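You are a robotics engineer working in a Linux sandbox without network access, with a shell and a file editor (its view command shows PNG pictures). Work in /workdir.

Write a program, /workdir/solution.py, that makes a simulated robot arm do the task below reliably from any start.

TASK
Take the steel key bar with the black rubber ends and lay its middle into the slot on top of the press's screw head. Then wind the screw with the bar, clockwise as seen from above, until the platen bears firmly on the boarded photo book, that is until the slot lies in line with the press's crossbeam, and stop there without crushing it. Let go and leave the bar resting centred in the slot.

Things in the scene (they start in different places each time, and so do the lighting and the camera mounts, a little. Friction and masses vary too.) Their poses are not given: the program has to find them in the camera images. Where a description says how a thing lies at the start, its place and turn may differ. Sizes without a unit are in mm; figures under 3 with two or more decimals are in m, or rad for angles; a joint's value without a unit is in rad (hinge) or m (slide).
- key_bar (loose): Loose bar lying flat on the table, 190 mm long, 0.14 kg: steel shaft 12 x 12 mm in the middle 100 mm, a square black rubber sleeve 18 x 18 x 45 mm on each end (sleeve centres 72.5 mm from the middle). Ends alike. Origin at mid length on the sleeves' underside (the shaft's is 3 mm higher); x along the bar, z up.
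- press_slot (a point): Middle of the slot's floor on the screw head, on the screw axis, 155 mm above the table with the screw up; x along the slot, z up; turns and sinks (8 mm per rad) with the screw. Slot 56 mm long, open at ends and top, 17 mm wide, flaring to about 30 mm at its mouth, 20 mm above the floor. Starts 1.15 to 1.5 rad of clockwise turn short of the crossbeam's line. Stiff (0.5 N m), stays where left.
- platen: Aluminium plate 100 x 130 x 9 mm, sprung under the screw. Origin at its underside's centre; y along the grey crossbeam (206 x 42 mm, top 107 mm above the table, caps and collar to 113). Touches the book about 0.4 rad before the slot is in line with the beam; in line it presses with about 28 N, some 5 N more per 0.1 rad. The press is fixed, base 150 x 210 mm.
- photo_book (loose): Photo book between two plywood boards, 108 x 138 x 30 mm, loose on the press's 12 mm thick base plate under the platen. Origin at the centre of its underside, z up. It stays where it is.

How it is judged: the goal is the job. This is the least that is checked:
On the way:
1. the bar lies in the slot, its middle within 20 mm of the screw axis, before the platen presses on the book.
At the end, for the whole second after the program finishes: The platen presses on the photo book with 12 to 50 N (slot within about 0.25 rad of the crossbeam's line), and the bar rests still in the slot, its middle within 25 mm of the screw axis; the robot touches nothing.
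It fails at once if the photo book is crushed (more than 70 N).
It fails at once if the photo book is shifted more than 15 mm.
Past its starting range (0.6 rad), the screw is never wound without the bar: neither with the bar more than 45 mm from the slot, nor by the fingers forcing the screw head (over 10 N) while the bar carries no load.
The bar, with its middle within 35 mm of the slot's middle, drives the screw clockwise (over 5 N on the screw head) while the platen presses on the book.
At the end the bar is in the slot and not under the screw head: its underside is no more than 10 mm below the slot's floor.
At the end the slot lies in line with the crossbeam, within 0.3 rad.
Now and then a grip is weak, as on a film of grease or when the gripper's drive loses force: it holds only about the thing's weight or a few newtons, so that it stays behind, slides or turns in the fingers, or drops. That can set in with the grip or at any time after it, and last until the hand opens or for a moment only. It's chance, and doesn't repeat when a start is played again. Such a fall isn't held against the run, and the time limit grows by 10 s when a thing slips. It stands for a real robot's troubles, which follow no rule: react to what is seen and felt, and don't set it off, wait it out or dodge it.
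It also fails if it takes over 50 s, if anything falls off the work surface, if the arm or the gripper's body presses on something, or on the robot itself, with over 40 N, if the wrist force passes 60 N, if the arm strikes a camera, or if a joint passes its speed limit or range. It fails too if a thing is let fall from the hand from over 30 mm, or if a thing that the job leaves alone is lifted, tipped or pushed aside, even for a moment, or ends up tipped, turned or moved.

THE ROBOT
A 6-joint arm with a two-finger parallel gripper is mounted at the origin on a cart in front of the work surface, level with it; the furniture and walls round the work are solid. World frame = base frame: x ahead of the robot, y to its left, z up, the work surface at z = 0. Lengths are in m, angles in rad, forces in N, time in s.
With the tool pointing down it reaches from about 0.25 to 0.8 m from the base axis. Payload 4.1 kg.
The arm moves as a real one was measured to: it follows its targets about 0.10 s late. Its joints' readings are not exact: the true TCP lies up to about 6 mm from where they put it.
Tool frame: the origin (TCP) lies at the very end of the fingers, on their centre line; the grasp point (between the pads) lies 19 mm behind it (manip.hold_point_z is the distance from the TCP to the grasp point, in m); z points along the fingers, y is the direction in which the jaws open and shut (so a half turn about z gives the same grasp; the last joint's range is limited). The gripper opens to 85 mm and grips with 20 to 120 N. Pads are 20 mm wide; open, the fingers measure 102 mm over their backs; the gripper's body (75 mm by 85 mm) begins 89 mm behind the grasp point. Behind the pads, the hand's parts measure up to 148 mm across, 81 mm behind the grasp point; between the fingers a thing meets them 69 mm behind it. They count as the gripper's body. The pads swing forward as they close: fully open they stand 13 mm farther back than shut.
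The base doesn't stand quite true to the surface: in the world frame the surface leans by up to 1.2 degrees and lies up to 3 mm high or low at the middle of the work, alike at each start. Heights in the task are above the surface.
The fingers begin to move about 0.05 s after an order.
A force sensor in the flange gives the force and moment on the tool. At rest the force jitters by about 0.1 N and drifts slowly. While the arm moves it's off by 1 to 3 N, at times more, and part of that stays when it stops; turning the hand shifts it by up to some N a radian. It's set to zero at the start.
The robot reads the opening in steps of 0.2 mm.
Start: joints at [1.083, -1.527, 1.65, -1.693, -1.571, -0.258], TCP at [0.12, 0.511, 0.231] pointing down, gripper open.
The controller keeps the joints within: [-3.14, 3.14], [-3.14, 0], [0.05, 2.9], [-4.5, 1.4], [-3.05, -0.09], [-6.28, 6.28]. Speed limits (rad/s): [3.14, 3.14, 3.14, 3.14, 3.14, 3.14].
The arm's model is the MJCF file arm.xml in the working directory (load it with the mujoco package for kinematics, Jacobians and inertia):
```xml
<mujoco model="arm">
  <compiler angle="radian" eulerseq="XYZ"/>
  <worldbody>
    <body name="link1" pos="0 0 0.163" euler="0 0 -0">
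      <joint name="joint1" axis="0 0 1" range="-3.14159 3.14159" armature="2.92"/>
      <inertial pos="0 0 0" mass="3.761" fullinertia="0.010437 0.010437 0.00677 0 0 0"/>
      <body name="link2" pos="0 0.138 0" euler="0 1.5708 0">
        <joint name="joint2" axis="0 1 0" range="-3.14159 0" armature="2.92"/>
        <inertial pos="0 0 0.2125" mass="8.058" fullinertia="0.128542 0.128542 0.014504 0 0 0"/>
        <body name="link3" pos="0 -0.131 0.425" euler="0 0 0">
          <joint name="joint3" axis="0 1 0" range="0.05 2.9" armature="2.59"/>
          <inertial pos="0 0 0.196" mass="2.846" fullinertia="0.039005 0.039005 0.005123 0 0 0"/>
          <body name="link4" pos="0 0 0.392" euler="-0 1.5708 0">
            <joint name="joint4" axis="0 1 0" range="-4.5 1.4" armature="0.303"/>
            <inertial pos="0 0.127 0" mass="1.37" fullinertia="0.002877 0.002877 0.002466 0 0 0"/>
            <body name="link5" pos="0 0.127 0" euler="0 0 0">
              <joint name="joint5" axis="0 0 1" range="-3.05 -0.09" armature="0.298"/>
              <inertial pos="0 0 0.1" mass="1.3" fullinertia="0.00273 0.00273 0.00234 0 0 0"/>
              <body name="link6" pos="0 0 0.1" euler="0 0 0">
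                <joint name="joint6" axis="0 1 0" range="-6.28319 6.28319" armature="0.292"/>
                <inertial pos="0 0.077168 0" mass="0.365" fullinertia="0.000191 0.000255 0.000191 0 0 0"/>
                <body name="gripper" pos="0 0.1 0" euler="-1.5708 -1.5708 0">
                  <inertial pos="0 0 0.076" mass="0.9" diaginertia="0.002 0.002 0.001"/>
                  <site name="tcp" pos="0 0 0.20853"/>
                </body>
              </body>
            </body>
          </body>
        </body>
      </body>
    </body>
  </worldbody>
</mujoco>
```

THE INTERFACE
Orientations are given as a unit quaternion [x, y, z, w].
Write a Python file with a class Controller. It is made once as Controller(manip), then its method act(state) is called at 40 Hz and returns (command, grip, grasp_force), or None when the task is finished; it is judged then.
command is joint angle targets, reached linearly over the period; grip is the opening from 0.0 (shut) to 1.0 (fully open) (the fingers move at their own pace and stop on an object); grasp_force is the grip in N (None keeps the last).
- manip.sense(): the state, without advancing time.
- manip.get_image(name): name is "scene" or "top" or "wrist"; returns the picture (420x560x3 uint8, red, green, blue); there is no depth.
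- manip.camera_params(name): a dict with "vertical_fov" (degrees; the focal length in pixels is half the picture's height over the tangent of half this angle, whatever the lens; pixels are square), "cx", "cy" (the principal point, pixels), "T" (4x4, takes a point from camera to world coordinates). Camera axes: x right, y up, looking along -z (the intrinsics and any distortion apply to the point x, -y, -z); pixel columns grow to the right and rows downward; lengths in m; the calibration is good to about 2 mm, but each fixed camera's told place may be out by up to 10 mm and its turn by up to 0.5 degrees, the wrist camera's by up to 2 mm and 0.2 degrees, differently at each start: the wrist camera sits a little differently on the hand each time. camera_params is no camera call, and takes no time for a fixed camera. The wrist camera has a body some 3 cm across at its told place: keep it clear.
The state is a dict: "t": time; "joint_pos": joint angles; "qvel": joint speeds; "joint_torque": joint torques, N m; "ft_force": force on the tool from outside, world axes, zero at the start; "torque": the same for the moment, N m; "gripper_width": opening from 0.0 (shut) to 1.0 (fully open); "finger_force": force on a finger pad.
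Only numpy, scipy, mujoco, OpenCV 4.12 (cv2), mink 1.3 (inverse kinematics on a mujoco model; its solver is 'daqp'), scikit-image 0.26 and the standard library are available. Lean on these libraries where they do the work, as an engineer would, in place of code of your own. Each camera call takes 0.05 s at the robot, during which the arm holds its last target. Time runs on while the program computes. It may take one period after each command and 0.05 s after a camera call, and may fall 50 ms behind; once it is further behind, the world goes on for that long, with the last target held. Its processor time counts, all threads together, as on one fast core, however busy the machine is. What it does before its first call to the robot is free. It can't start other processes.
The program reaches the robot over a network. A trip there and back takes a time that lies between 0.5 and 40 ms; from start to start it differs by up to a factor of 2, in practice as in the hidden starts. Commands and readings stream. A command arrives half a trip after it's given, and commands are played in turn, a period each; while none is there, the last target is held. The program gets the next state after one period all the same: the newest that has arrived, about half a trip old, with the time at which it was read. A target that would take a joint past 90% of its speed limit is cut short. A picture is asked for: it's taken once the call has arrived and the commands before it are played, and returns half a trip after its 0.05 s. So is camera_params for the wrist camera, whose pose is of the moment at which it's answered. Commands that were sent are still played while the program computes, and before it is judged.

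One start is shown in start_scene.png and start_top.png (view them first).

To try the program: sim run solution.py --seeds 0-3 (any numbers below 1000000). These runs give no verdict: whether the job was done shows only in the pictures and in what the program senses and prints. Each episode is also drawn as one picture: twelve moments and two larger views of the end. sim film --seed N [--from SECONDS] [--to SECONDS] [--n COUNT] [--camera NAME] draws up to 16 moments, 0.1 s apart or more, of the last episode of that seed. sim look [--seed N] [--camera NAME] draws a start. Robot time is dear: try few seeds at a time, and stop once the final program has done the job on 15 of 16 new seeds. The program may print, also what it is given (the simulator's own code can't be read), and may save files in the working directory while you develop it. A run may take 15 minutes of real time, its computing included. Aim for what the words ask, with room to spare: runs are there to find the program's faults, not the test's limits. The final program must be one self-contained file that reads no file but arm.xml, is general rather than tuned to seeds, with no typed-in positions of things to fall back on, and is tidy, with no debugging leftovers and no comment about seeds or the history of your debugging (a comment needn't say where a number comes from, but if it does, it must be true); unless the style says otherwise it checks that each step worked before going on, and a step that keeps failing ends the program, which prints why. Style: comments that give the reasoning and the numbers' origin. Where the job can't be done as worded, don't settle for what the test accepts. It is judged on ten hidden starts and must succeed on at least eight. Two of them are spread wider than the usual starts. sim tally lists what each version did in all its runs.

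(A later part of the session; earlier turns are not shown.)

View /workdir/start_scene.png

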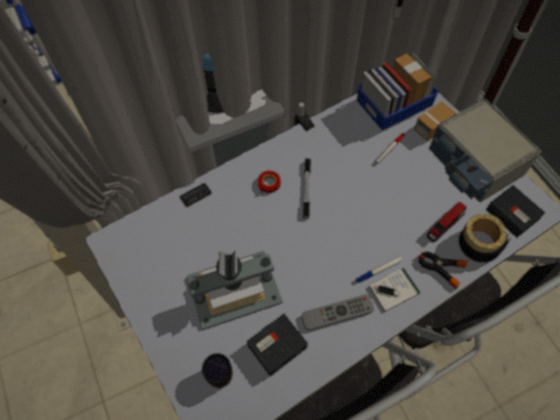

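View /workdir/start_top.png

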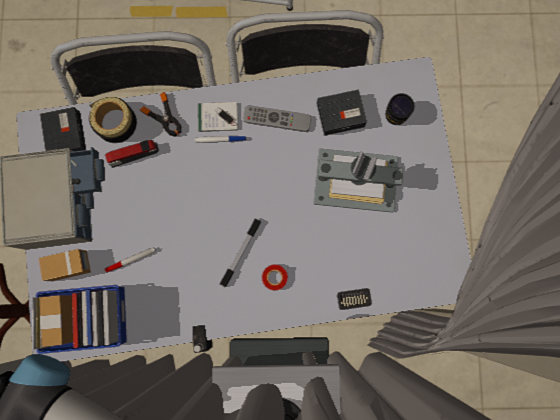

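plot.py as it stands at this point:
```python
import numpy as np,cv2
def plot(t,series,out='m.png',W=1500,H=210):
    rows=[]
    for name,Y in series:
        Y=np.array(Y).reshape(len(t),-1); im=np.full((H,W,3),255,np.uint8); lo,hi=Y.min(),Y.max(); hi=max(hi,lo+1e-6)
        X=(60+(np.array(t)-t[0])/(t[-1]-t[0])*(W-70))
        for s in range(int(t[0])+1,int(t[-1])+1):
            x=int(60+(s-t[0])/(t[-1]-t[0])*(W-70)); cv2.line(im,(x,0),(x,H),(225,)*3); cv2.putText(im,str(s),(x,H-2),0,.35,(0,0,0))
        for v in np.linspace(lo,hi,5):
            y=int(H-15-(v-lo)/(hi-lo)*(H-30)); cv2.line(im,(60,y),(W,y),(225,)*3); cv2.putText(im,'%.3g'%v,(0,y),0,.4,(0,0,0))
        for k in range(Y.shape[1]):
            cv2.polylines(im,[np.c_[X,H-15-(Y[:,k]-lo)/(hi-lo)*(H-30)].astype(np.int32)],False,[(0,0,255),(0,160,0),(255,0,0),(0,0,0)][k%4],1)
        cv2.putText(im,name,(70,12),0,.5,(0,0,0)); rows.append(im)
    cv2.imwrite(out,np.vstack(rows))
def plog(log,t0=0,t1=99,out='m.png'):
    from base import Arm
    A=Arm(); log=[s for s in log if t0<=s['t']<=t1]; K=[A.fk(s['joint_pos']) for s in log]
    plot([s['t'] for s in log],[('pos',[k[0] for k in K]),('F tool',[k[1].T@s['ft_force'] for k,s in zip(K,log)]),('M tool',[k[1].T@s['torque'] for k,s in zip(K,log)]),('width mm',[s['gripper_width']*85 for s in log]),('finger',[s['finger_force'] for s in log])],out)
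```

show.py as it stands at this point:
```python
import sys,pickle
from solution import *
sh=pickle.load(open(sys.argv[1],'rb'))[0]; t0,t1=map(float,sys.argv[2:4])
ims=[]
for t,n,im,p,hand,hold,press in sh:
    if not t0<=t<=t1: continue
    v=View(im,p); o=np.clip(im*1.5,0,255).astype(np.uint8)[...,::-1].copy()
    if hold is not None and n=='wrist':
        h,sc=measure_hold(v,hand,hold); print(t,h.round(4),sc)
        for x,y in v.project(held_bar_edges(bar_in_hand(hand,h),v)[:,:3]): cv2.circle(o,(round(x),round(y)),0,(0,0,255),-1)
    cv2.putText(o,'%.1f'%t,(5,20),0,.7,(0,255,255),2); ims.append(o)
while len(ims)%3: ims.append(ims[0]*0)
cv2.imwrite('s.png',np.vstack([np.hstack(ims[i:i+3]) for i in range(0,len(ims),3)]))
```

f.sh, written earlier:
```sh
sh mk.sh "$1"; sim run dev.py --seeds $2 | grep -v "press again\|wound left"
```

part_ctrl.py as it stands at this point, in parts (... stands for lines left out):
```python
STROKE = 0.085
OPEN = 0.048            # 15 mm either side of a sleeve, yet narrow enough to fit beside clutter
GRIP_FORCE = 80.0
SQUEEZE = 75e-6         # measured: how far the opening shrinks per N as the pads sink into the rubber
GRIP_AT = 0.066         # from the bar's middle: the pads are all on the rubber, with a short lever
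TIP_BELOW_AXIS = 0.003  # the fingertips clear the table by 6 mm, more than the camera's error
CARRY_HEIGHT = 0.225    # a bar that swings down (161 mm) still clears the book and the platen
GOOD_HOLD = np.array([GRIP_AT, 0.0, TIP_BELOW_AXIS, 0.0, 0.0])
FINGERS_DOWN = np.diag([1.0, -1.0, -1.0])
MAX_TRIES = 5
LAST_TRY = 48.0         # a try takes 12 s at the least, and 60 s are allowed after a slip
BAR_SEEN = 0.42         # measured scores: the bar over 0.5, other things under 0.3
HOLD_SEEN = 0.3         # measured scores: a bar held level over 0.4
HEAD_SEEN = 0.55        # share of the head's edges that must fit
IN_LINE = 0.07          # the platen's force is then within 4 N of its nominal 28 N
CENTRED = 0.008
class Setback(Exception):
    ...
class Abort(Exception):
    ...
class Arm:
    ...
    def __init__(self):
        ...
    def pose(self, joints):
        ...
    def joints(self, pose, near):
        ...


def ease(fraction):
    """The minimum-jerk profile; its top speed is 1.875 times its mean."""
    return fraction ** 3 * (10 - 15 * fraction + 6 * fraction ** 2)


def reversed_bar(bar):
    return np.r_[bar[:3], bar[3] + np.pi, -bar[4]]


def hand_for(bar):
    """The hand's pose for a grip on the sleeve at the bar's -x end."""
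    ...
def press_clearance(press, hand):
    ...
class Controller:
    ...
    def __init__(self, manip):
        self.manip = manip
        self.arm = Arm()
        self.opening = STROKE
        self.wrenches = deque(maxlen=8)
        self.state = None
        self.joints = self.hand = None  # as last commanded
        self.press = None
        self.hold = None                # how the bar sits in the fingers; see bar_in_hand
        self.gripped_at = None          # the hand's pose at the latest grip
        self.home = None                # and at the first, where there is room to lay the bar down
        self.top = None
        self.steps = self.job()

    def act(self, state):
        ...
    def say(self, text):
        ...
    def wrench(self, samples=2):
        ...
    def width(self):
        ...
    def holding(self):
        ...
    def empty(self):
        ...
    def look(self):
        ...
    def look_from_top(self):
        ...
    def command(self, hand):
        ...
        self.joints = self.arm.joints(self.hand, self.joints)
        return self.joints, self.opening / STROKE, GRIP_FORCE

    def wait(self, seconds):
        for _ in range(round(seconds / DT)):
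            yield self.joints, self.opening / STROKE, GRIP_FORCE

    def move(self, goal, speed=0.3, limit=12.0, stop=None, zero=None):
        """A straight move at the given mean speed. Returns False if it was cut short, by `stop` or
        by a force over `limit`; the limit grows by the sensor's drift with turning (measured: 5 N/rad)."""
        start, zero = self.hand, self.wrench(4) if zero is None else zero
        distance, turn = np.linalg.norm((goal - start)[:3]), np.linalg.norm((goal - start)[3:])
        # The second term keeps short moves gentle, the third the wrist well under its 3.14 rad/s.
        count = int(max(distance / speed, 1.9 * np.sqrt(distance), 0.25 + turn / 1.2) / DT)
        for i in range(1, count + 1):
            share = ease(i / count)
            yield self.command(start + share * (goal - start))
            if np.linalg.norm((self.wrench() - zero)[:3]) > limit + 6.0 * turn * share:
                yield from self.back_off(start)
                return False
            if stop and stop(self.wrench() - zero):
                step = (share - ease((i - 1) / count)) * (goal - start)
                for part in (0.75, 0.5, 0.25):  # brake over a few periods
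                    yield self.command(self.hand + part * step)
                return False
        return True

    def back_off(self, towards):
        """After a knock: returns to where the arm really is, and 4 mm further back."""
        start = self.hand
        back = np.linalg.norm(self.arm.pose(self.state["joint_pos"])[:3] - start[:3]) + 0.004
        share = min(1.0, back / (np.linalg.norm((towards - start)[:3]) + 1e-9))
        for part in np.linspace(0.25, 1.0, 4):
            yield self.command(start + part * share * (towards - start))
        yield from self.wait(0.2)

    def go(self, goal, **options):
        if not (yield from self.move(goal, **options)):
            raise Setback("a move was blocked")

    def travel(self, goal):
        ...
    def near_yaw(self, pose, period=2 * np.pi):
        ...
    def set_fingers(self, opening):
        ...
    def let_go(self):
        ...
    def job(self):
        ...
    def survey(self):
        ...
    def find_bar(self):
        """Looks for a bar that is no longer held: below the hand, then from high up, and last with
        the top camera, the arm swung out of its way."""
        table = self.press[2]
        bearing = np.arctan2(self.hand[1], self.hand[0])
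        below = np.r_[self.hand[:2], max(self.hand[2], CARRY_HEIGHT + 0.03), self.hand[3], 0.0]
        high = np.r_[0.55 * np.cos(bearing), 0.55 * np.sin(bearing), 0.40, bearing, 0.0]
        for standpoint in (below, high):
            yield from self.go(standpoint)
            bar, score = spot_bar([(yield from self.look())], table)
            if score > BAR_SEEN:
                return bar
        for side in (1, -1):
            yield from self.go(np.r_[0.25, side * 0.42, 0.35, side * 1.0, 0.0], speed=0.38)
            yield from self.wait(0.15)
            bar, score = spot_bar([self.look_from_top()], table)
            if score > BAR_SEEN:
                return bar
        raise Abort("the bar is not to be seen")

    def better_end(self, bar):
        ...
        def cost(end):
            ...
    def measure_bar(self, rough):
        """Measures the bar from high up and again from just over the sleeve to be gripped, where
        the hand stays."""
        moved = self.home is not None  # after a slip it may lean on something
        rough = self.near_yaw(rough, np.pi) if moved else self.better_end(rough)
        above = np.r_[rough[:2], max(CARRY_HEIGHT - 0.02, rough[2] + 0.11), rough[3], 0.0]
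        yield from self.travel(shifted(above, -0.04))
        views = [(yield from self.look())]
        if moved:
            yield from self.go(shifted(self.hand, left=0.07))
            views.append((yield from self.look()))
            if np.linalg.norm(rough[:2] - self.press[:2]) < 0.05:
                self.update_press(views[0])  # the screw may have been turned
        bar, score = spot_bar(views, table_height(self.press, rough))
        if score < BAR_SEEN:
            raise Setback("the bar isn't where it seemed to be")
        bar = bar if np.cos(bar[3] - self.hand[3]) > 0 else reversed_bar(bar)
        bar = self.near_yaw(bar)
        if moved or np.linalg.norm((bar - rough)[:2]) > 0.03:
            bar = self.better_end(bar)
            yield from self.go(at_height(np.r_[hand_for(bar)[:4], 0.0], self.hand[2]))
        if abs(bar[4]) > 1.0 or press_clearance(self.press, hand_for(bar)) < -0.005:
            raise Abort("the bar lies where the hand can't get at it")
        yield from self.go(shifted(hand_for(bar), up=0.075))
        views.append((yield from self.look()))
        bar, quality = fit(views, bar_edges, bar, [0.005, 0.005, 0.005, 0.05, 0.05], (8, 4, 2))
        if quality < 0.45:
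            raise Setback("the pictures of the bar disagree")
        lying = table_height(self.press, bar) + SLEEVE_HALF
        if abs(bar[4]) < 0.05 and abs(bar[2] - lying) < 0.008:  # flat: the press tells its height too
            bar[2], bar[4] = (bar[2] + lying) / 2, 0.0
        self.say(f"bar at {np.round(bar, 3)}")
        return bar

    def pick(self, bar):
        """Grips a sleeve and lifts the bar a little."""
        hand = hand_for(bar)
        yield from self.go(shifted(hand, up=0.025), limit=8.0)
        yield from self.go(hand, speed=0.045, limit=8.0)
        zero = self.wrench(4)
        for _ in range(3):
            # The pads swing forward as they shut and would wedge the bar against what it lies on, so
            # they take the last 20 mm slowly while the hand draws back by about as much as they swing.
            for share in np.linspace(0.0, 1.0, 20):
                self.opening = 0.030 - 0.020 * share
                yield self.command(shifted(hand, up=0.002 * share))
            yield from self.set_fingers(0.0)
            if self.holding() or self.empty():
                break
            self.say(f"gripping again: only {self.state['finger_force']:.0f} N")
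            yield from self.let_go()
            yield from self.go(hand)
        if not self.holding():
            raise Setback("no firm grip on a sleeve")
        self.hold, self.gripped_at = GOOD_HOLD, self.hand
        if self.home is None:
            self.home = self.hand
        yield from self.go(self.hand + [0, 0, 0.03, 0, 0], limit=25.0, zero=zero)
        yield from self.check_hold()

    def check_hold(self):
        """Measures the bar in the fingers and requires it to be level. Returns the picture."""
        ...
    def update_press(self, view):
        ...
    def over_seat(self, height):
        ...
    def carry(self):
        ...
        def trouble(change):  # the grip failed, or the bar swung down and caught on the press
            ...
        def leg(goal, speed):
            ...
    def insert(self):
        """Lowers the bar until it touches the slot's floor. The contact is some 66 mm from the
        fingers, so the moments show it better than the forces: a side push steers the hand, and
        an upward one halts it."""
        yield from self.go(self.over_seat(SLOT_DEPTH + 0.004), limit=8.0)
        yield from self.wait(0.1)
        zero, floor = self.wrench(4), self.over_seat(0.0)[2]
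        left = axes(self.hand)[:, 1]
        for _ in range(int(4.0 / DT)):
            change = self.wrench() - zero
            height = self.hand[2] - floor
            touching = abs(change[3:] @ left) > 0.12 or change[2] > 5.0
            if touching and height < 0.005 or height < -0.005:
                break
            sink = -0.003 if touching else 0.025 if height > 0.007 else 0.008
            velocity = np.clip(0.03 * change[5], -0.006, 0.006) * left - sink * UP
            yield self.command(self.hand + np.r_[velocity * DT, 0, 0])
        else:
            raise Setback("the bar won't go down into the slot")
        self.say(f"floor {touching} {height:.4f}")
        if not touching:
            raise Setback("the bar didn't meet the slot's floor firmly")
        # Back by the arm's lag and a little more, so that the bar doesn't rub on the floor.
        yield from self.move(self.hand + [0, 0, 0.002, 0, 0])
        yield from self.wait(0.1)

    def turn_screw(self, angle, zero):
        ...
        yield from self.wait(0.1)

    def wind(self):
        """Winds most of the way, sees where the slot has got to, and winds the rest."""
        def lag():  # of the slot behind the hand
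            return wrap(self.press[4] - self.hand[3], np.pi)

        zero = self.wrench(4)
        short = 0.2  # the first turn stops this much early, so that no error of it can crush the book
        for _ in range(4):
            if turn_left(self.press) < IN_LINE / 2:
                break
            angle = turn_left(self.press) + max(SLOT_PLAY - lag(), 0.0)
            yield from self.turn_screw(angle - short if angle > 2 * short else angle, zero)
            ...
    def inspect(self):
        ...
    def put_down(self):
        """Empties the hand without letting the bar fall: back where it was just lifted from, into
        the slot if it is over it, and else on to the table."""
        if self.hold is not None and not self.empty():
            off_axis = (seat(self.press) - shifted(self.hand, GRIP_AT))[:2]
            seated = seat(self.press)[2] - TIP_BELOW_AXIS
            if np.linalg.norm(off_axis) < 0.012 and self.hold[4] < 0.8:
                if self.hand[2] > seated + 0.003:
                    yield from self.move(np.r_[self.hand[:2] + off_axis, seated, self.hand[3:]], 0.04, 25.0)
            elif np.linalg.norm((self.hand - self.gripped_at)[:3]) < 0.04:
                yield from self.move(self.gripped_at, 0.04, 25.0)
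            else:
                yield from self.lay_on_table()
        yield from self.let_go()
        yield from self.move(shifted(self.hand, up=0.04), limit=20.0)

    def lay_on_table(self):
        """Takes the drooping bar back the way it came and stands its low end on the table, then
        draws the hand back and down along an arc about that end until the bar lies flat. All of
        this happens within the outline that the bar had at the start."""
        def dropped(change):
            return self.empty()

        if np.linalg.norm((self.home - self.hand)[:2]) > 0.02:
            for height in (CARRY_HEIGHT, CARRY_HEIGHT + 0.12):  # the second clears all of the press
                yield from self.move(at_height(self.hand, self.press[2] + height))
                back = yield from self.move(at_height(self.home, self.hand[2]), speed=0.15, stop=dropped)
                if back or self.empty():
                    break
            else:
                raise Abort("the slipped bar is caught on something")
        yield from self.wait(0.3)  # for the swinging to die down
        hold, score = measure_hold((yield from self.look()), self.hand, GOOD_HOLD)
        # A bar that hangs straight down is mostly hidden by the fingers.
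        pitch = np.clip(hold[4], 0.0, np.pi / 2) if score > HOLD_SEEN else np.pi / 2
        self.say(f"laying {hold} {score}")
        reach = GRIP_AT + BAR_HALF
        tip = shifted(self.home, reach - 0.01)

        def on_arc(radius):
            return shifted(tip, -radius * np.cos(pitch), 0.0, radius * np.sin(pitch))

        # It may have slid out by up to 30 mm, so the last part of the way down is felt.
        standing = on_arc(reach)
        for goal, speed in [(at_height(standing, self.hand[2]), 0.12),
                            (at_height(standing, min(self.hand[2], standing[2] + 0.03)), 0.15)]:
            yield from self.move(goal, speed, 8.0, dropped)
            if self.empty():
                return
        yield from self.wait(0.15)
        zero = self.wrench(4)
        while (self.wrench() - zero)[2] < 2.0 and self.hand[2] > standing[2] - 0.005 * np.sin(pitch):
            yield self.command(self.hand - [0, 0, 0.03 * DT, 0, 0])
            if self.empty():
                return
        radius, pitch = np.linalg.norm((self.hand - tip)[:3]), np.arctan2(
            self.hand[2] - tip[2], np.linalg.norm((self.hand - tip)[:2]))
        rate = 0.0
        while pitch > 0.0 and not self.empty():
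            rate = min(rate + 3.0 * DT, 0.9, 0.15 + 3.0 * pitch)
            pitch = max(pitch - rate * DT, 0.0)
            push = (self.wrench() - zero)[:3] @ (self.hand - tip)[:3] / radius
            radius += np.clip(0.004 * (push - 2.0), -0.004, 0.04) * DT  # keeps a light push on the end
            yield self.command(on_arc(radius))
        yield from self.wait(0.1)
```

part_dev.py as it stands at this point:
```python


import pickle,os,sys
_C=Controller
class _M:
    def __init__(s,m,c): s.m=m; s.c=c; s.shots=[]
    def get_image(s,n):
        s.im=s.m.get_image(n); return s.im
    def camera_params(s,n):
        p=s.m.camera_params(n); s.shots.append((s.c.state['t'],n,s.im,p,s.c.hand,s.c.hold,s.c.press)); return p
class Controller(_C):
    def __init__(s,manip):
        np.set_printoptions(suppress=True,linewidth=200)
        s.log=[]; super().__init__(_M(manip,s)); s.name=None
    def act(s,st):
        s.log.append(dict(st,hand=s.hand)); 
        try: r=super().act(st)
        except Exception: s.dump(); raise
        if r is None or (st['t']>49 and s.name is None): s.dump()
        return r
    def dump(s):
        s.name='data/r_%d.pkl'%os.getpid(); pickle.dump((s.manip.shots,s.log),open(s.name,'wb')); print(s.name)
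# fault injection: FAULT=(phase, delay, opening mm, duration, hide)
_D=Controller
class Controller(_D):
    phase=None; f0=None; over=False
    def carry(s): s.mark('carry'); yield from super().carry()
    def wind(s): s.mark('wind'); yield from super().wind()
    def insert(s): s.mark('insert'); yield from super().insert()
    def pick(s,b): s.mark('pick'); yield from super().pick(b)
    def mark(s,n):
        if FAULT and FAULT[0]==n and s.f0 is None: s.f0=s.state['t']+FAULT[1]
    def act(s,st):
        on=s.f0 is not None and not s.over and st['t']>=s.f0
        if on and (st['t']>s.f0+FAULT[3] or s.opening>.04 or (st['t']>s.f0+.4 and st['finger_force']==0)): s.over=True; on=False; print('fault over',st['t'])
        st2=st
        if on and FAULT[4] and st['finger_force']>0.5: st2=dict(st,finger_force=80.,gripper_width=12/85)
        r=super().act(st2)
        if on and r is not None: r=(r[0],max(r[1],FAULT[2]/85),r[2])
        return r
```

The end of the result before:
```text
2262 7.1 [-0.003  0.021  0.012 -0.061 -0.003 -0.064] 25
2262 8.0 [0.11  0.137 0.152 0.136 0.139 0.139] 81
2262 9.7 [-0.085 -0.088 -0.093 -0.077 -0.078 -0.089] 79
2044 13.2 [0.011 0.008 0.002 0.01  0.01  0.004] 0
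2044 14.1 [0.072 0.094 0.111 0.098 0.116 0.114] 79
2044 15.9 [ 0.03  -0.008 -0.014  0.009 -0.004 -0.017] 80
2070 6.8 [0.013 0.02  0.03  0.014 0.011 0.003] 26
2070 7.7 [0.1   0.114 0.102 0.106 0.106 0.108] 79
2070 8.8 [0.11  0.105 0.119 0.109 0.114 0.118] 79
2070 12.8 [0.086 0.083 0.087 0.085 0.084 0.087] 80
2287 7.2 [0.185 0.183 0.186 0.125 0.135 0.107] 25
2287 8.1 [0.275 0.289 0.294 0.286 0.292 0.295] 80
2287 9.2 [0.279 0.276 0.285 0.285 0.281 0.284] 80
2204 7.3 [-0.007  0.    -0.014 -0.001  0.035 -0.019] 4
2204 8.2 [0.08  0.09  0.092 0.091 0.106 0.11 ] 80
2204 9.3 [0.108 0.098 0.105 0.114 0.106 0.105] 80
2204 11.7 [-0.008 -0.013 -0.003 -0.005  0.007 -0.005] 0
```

```bash
cd /workdir; python - <<'E'
s=open('part_ctrl.py').read()
def rep(a,b):
    global s
    assert s.count(a)==1,(s.count(a),a); s=s.replace(a,b)
def between(a,b,new):
    global s
    i=s.index(a); j=s.index(b,i) if b else len(s); s=s[:i]+new+s[j:]
rep('''        self.top = None
''','''        self.home_wrenches = None       # sensed there with the hand empty, and with the bar held level
        self.top = None                 # the top camera's first picture
''')
rep('''        zero = self.wrench(4)
        for _ in range(3):''','''        yield from self.wait(0.1)
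        zero = self.wrench(4)
        for _ in range(3):''')
rep('''        if self.home is None:
            self.home = self.hand
        yield from self.go(self.hand + [0, 0, 0.03, 0, 0], limit=25.0, zero=zero)
        yield from self.check_hold()
''','''        yield from self.go(self.hand + [0, 0, 0.03, 0, 0], limit=25.0, zero=zero)
        yield from self.check_hold()
        if self.home is None:
            self.home, self.home_wrenches = self.gripped_at, (zero, self.wrench(4))
''')
rep("        moved = self.home is not None  #","        moved = self.gripped_at is not None  #")
rep("np.linalg.norm((self.hand - self.gripped_at)[:3]) < 0.04:","self.home is None or np.linalg.norm((self.hand - self.gripped_at)[:3]) < 0.04:")
between("        yield from self.wait(0.3)  # for the swinging","        # It may have slid out",'''        pitch = yield from self.measure_droop()
        if self.empty():
            return
        spin = 0.0
        if pitch > np.pi / 2:  # it points backward, so the hand turns round, above the press's height
            pitch, spin = np.pi - pitch, -np.copysign(np.pi, self.hand[3])
            yield from self.move(at_height(self.hand, self.press[2] + CARRY_HEIGHT + 0.12), stop=dropped)
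            yield from self.move(self.hand + [0, 0, 0, spin, 0], stop=dropped)
        reach = GRIP_AT + BAR_HALF
        tip = shifted(self.home, reach - 0.01)

        def on_arc(radius):
            return shifted(tip, -radius * np.cos(pitch), 0.0, radius * np.sin(pitch)) + [0, 0, 0, spin, 0]

''')
rep('''    def lay_on_table(self):''','''    def measure_droop(self):
        """The pitch of a slipped bar, with the hand turned as it was at the first grip. Once the bar
        has swung past the vertical the fingers hide it, and its weight's moment has to tell."""
        yield from self.wait(0.3)  # for the swinging to die down
        hold, score = measure_hold((yield from self.look()), self.hand, GOOD_HOLD)
        if score > HOLD_SEEN:
            return np.clip(hold[4], 0.0, np.pi / 2)
        empty, level, now = (wrench[3:] @ axes(self.home)[:, 1]
                             for wrench in (*self.home_wrenches, self.wrench(8)))
        cosine = np.clip((now - empty) / max(level - empty, 0.06), -1.0, 1.0)
        self.say(f"droop {empty:.3f} {level:.3f} {now:.3f}")
        return np.arccos(cosine) if abs(cosine) > 0.25 else np.pi / 2  # less than that may be drift

    def lay_on_table(self):''')
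open('part_ctrl.py','w').write(s)
s=open('part_dev.py').read()
rep("    def act(s,st):\n        on=","    def act(s,st):\n        if FAULT and FAULT[0]=='near' and s.f0 is None and s.hold is not None and np.linalg.norm(shifted(s.hand,.066)[:2]-s.press[:2])<FAULT[1]: s.f0=st['t']\n        on=")
open('part_dev.py','w').write(s)
E
sed -i 's/wound left/wound left\\|  hold /' f.sh
sh f.sh "('carry',0.4,17.7,0.55,True)" 15; sh f.sh "('near',0.09,30,0.35,False)" 17-18; sh f.sh "('near',0.035,30,0.35,False)" 19-20
```

```text
seed 15: ran (39.19 s, 1.6 s of it while the program computed)
  peaks (forces smoothed over 0.04 s; joint_speed as a share of its limit): {'wrist_N': 9.52, 'joint_speed': 0.78}
  printed:
      3.3 s  press at [ 0.621 -0.152  0.002], 1.31 rad to wind
      5.6 s  bar at [0.527 0.162 0.016 0.396 0.   ]
    fault over 9.0333
      9.2 s  setback: the bar moved in the fingers (pitch 0.00 rad)
      9.8 s  droop -0.004 0.140 -0.093
     23.0 s  bar at [ 0.541  0.165  0.016 -2.746  0.   ]
     31.7 s  floor True 0.0005
     37.8 s  slot -0.001 rad from the beam; bar -1.0 mm along, +0.4 mm across and +0.1 mm above its seat 0.85 0.91
     37.8 s  done
    data/r_2404.pkl
seed 15 drawn, picture: /workdir/pics/film_31_15.png
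1 run
seed 17: stopped at 50.00 s: out of time (50.0 s, 2.73 s of it while the program computed)
  peaks (forces smoothed over 0.04 s; joint_speed as a share of its limit): {'wrist_N': 14.05, 'joint_speed': 0.77}
  printed:
      3.4 s  press at [ 0.488 -0.267  0.002], 1.47 rad to wind
      6.0 s  bar at [0.6   0.174 0.015 0.154 0.   ]
    fault over 11.5667
     11.6 s  setback: the bar moved in the fingers (pitch 1.78 rad)
     12.6 s  droop 0.077 0.190 0.096
     21.9 s  bar at [ 0.405 -0.229  0.072 -0.097 -0.652]
     24.3 s  setback: the bar moved in the fingers (pitch 0.17 rad)
     30.3 s  bar at [ 0.404 -0.229  0.07  -0.097 -0.663]
     32.7 s  setback: the bar moved in the fingers (pitch 0.21 rad)
     38.8 s  bar at [ 0.404 -0.23   0.071 -0.097 -0.65 ]
     41.2 s  setback: the bar moved in the fingers (pitch 0.20 rad)
     47.2 s  bar at [ 0.402 -0.23   0.069 -0.1   -0.666]
    data/r_2430.pkl
     49.6 s  setback: the bar moved in the fingers (pitch 0.16 rad)
seed 18: ran (36.45 s, 1.88 s of it while the program computed)
  peaks (forces smoothed over 0.04 s; joint_speed as a share of its limit): {'wrist_N': 8.38, 'joint_speed': 0.7}
  printed:
      3.5 s  press at [ 0.561 -0.22   0.002], 1.19 rad to wind
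      6.3 s  bar at [0.614 0.196 0.016 1.006 0.   ]
    fault over 11.5167
     11.5 s  setback: the bar moved in the fingers (pitch 1.05 rad)
     12.5 s  droop 0.027 0.117 0.018
     19.8 s  bar at [ 0.58  -0.097  0.02  -2.927 -0.092]
     29.1 s  floor True 0.0013
     35.0 s  slot -0.002 rad from the beam; bar +0.4 mm along, +0.7 mm across and -0.2 mm above its seat 0.91 0.91
     35.0 s  done
    data/r_2431.pkl
seed 17 drawn, picture: /workdir/pics/film_33_17.png
seed 18 drawn, picture: /workdir/pics/film_33_18.png
2 run
seed 19: ran (28.76 s, 1.68 s of it while the program computed)
  peaks (forces smoothed over 0.04 s; joint_speed as a share of its limit): {'wrist_N': 9.46, 'joint_speed': 0.57}
  printed:
      3.2 s  press at [ 0.595 -0.119  0.002], 1.35 rad to wind
      5.9 s  bar at [0.524 0.206 0.016 0.846 0.   ]
    fault over 10.9417
     10.9 s  setback: the bar moved in the fingers (pitch 1.69 rad)
     16.1 s  bar at [ 0.593 -0.119  0.162 -0.5    0.006]
     21.1 s  floor True 0.0003
     27.3 s  slot -0.000 rad from the beam; bar +0.1 mm along, +0.6 mm across and -0.5 mm above its seat 0.91 0.86
     27.3 s  done
    data/r_2471.pkl
seed 20: ran (31.31 s, 1.67 s of it while the program computed)
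  peaks (forces smoothed over 0.04 s; joint_speed as a share of its limit): {'wrist_N': 10.19, 'joint_speed': 0.87}
  printed:
      3.4 s  press at [ 0.416 -0.271  0.002], 1.39 rad to wind
      6.0 s  bar at [ 0.57   0.104  0.014 -0.332  0.   ]
    fault over 11.725
     11.7 s  setback: the bar moved in the fingers (pitch 0.78 rad)
     16.9 s  bar at [ 0.415 -0.272  0.162 -0.167  0.01 ]
     18.9 s  gripping again: only 3 N
     23.6 s  floor True -0.0009
     29.9 s  slot +0.007 rad from the beam; bar -1.2 mm along, +1.1 mm across and -0.6 mm above its seat 0.97 0.94
     29.9 s  done
    data/r_2472.pkl
seed 19 drawn, picture: /workdir/pics/film_35_19.png
seed 20 drawn, picture: /workdir/pics/film_35_20.png
2 run
```

```bash
cd /workdir; python -c "
from plot import *
import pickle
plog(pickle.load(open('data/r_2430.pkl','rb'))[1],21,27)"; sim film --seed 17 --from 21 --to 26.5 --n 12 | tail -1; python show.py data/r_2430.pkl 13 25; cp $(ls -t pics/part_*17.png | head -1) p.png
```

View /workdir/m.png

View /workdir/s.png

View /workdir/p.png

```text
picture: /workdir/pics/part_3_17.png
24.2833 [6.280e-02 1.000e-04 2.900e-03 2.300e-03 1.747e-01] 0.7731335346661236
```

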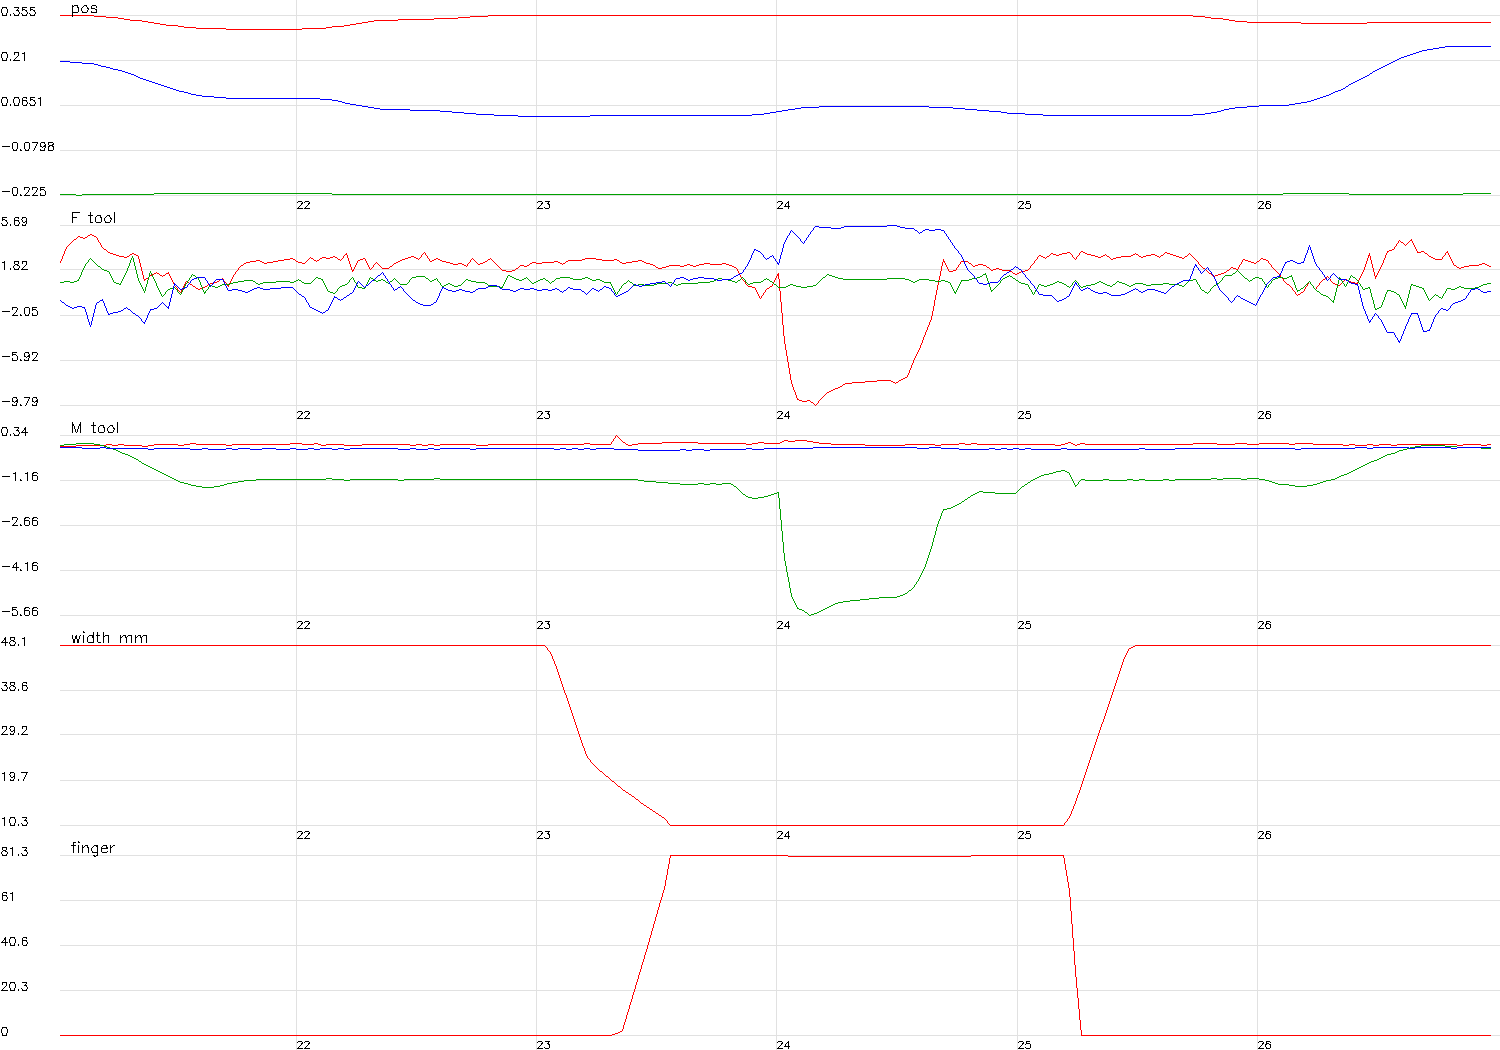

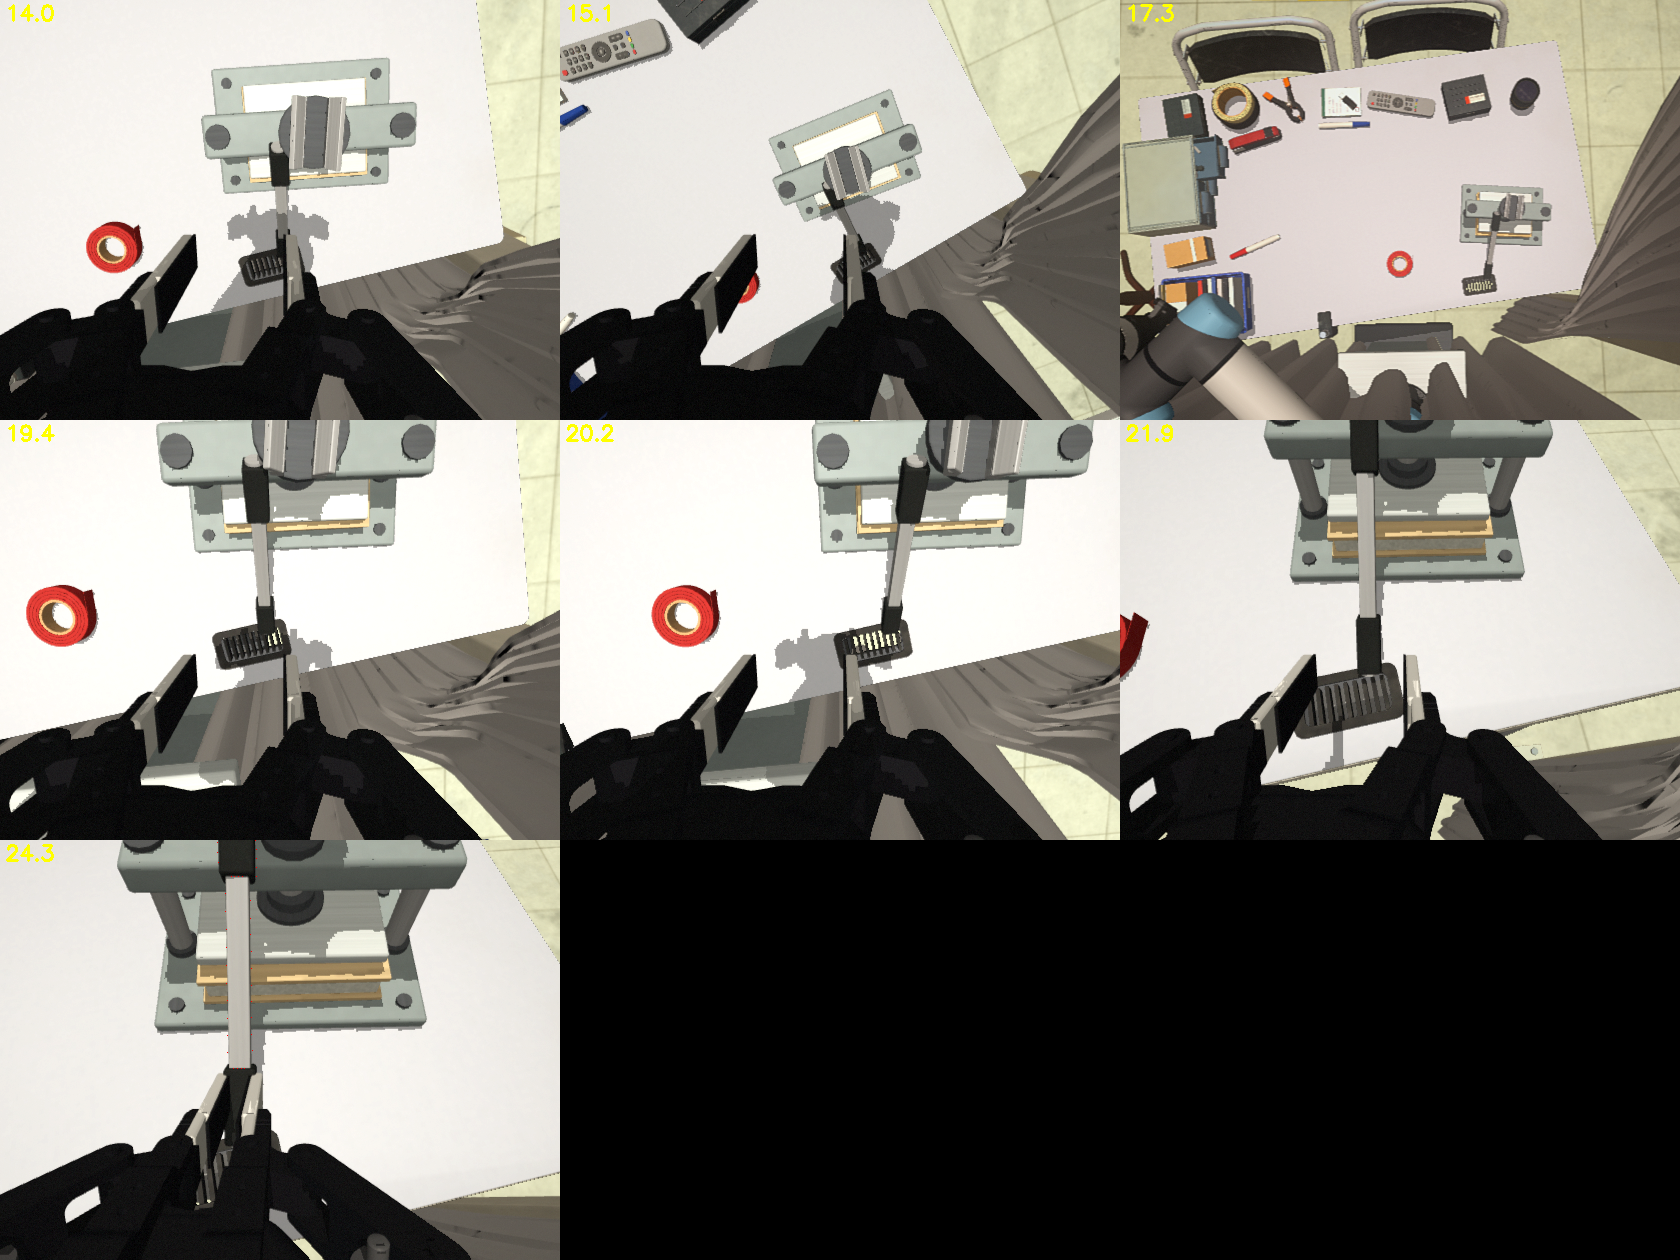

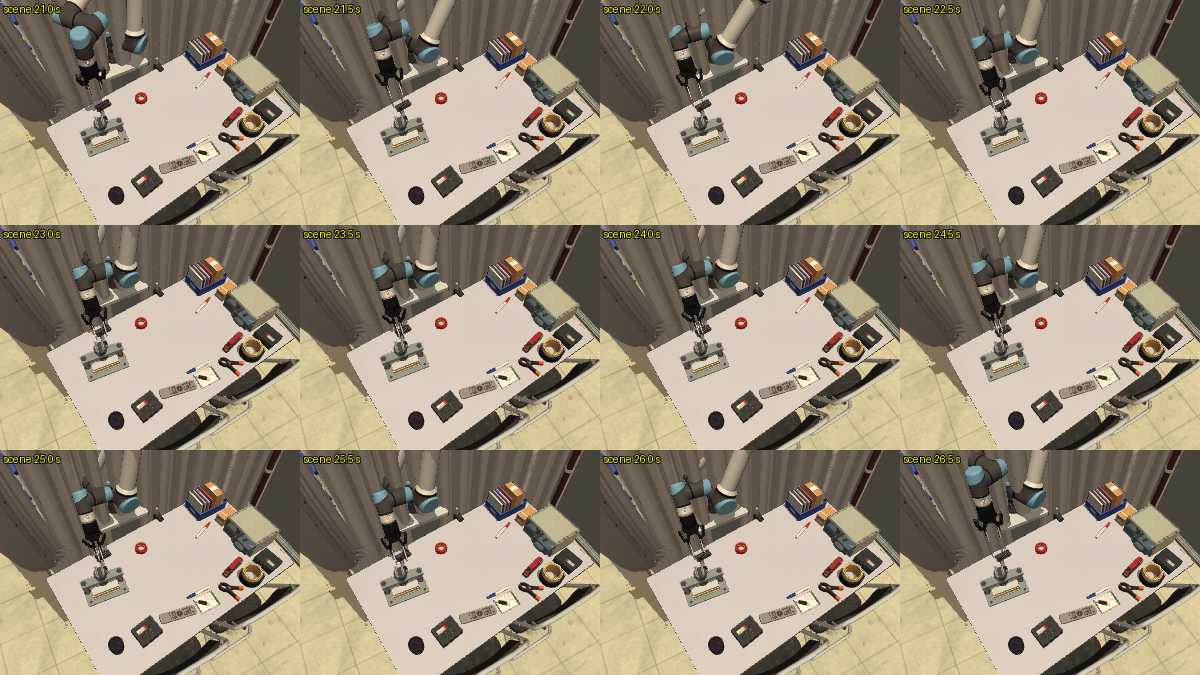

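```bash
cd /workdir; python - <<'E'
s=open('part_ctrl.py').read()
def rep(a,b):
    global s
    assert s.count(a)==1,(s.count(a),a); s=s.replace(a,b)
def between(a,b,new):
    global s
    i=s.index(a); j=s.index(b,i) if b else len(s); s=s[:i]+new+s[j:]
rep('''def reversed_bar''','''def to_polar(pose):
    return np.r_[np.hypot(*pose[:2]), np.arctan2(pose[1], pose[0]), pose[2:]]


def from_polar(polar):
    return np.r_[polar[0] * np.cos(polar[1]), polar[0] * np.sin(polar[1]), polar[2:]]


def reversed_bar''')
between("    def move(","    def go(",'''    def move(self, goal, speed=0.3, limit=12.0, stop=None, zero=None):
        """A move at the given mean speed, curving round the robot's base so as never to pass close
        to it. Returns False if it was cut short, by `stop` or by a force over `limit`; the limit
        grows by the sensor's drift with turning (measured: about 5 N per rad)."""
        start, zero = to_polar(self.hand), self.wrench(4) if zero is None else zero
        way = to_polar(goal) - start
        distance, turn = np.linalg.norm((goal - self.hand)[:3]), np.linalg.norm(way[3:])
        swing = max(abs(way[1]), abs(way[3] - way[1]), abs(way[4]))  # of the base and wrist joints
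        # The second term keeps short moves gentle, the third the joints well under their 3.14 rad/s.
        count = int(max(distance / speed, 1.9 * np.sqrt(distance), 0.25 + swing / 1.2) / DT)
        shares = ease(np.arange(count + 1) / count)
        for i in range(1, count + 1):
            yield self.command(from_polar(start + shares[i] * way))
            change = self.wrench() - zero
            if np.linalg.norm(change[:3]) > limit + 6.0 * turn * shares[i]:
                # The arm is about 6 periods behind its orders: go back to before the knock.
                for share in np.linspace(shares[i], shares[max(i - 9, 0)], 7)[1:]:
                    yield self.command(from_polar(start + share * way))
                yield from self.wait(0.2)
                return False
            if stop and stop(change):
                for periods in (0.75, 1.25, 1.5):  # brake
                    share = min(shares[i] + periods * (shares[i] - shares[i - 1]), 1.0)
                    yield self.command(from_polar(start + share * way))
                return False
        return True

''')
rep('''        yield from self.go(self.hand + [0, 0, 0.03, 0, 0], limit=25.0, zero=zero)
''','''        # A bar that leans on the press is drawn back too, or it would catch under the screw head.
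        back = 0.04 if bar[4] < -0.12 else 0.0
        yield from self.go(self.hand + np.r_[rotation(bar[3]) @ [-back, 0, 0.03], 0, 0], limit=20.0, zero=zero)
''')
rep("self.gripped_at)[:3]) < 0.04","self.gripped_at)[:3]) < 0.055")
rep('''        bearing = np.arctan2(self.hand[1], self.hand[0])
''','''        radius, bearing = to_polar(self.hand)[:2]
''')
rep("high = np.r_[0.55 * np.cos(bearing), 0.55 * np.sin(bearing), 0.40, bearing, 0.0]","high = from_polar([np.clip(radius - 0.1, 0.3, 0.55), bearing, 0.40, bearing, 0.0])")
open('part_ctrl.py','w').write(s)
E
sh f.sh "('near',0.09,30,0.35,False)" 17; sh f.sh "('near',0.075,30,0.35,False)" 20-22
```

```text
seed 17: stopped at 23.53 s: the force at the wrist passed 60 N (23.53 s, 1.4 s of it while the program computed)
  peaks (forces smoothed over 0.04 s; joint_speed as a share of its limit): {'wrist_N': 60.98, 'joint_speed': 0.65}
  printed:
      3.4 s  press at [ 0.488 -0.267  0.002], 1.47 rad to wind
      6.0 s  bar at [0.6   0.174 0.015 0.154 0.   ]
    fault over 11.5333
     11.6 s  setback: the bar moved in the fingers (pitch 1.57 rad)
     20.3 s  bar at [ 0.605 -0.176  0.01   2.21   0.   ]
     22.8 s  setback: the bar moved in the fingers (pitch 0.19 rad)
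seed 17 drawn, picture: /workdir/pics/film_36_17.png
1 run
seed 20: ran (38.97 s, 2.06 s of it while the program computed)
  peaks (forces smoothed over 0.04 s; joint_speed as a share of its limit): {'wrist_N': 10.19, 'joint_speed': 0.64}
  printed:
      3.5 s  press at [ 0.416 -0.271  0.001], 1.39 rad to wind
      6.0 s  bar at [ 0.57   0.104  0.014 -0.333  0.   ]
    fault over 11.5667
     11.6 s  setback: the bar moved in the fingers (pitch 1.50 rad)
     21.7 s  bar at [ 0.636 -0.142  0.01   1.359  0.   ]
     23.6 s  gripping again: only 9 N
     31.2 s  floor True -0.0001
     37.5 s  slot +0.004 rad from the beam; bar -0.9 mm along, +1.0 mm across and -0.5 mm above its seat 0.97 0.94
     37.5 s  done
    data/r_2612.pkl
seed 21: ran (34.96 s, 1.73 s of it while the program computed)
  peaks (forces smoothed over 0.04 s; joint_speed as a share of its limit): {'wrist_N': 9.78, 'joint_speed': 0.65}
  printed:
      3.2 s  press at [ 0.522 -0.157  0.002], 1.15 rad to wind
      5.5 s  bar at [ 0.539  0.124  0.015 -0.247  0.   ]
    fault over 10.425
     10.4 s  setback: the bar moved in the fingers (pitch 0.42 rad)
     11.4 s  droop 0.013 0.078 0.008
     18.8 s  bar at [ 0.636 -0.05   0.011  2.12   0.   ]
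     27.7 s  floor True 0.0013
     33.5 s  slot +0.004 rad from the beam; bar -0.5 mm along, +0.7 mm across and -0.5 mm above its seat 0.85 0.89
     33.5 s  done
    data/r_2614.pkl
seed 22: ran (21.01 s, 1.36 s of it while the program computed)
  peaks (forces smoothed over 0.04 s; joint_speed as a share of its limit): {'wrist_N': 4.34, 'joint_speed': 0.88}
  printed:
      3.6 s  press at [ 0.564 -0.296 -0.001], 1.34 rad to wind
      6.2 s  bar at [ 0.415  0.116  0.014 -0.123  0.   ]
    fault over 11.8833
     11.9 s  setback: the bar moved in the fingers (pitch 1.02 rad)
     19.7 s  gave up: the hand can't reach [ 0.698 -0.156  0.092 -2.791 -0.676]
    data/r_2615.pkl
seed 20 drawn, picture: /workdir/pics/film_39_20.png
seed 21 drawn, picture: /workdir/pics/film_39_21.png
seed 22 drawn, picture: /workdir/pics/film_39_22.png
3 run
```

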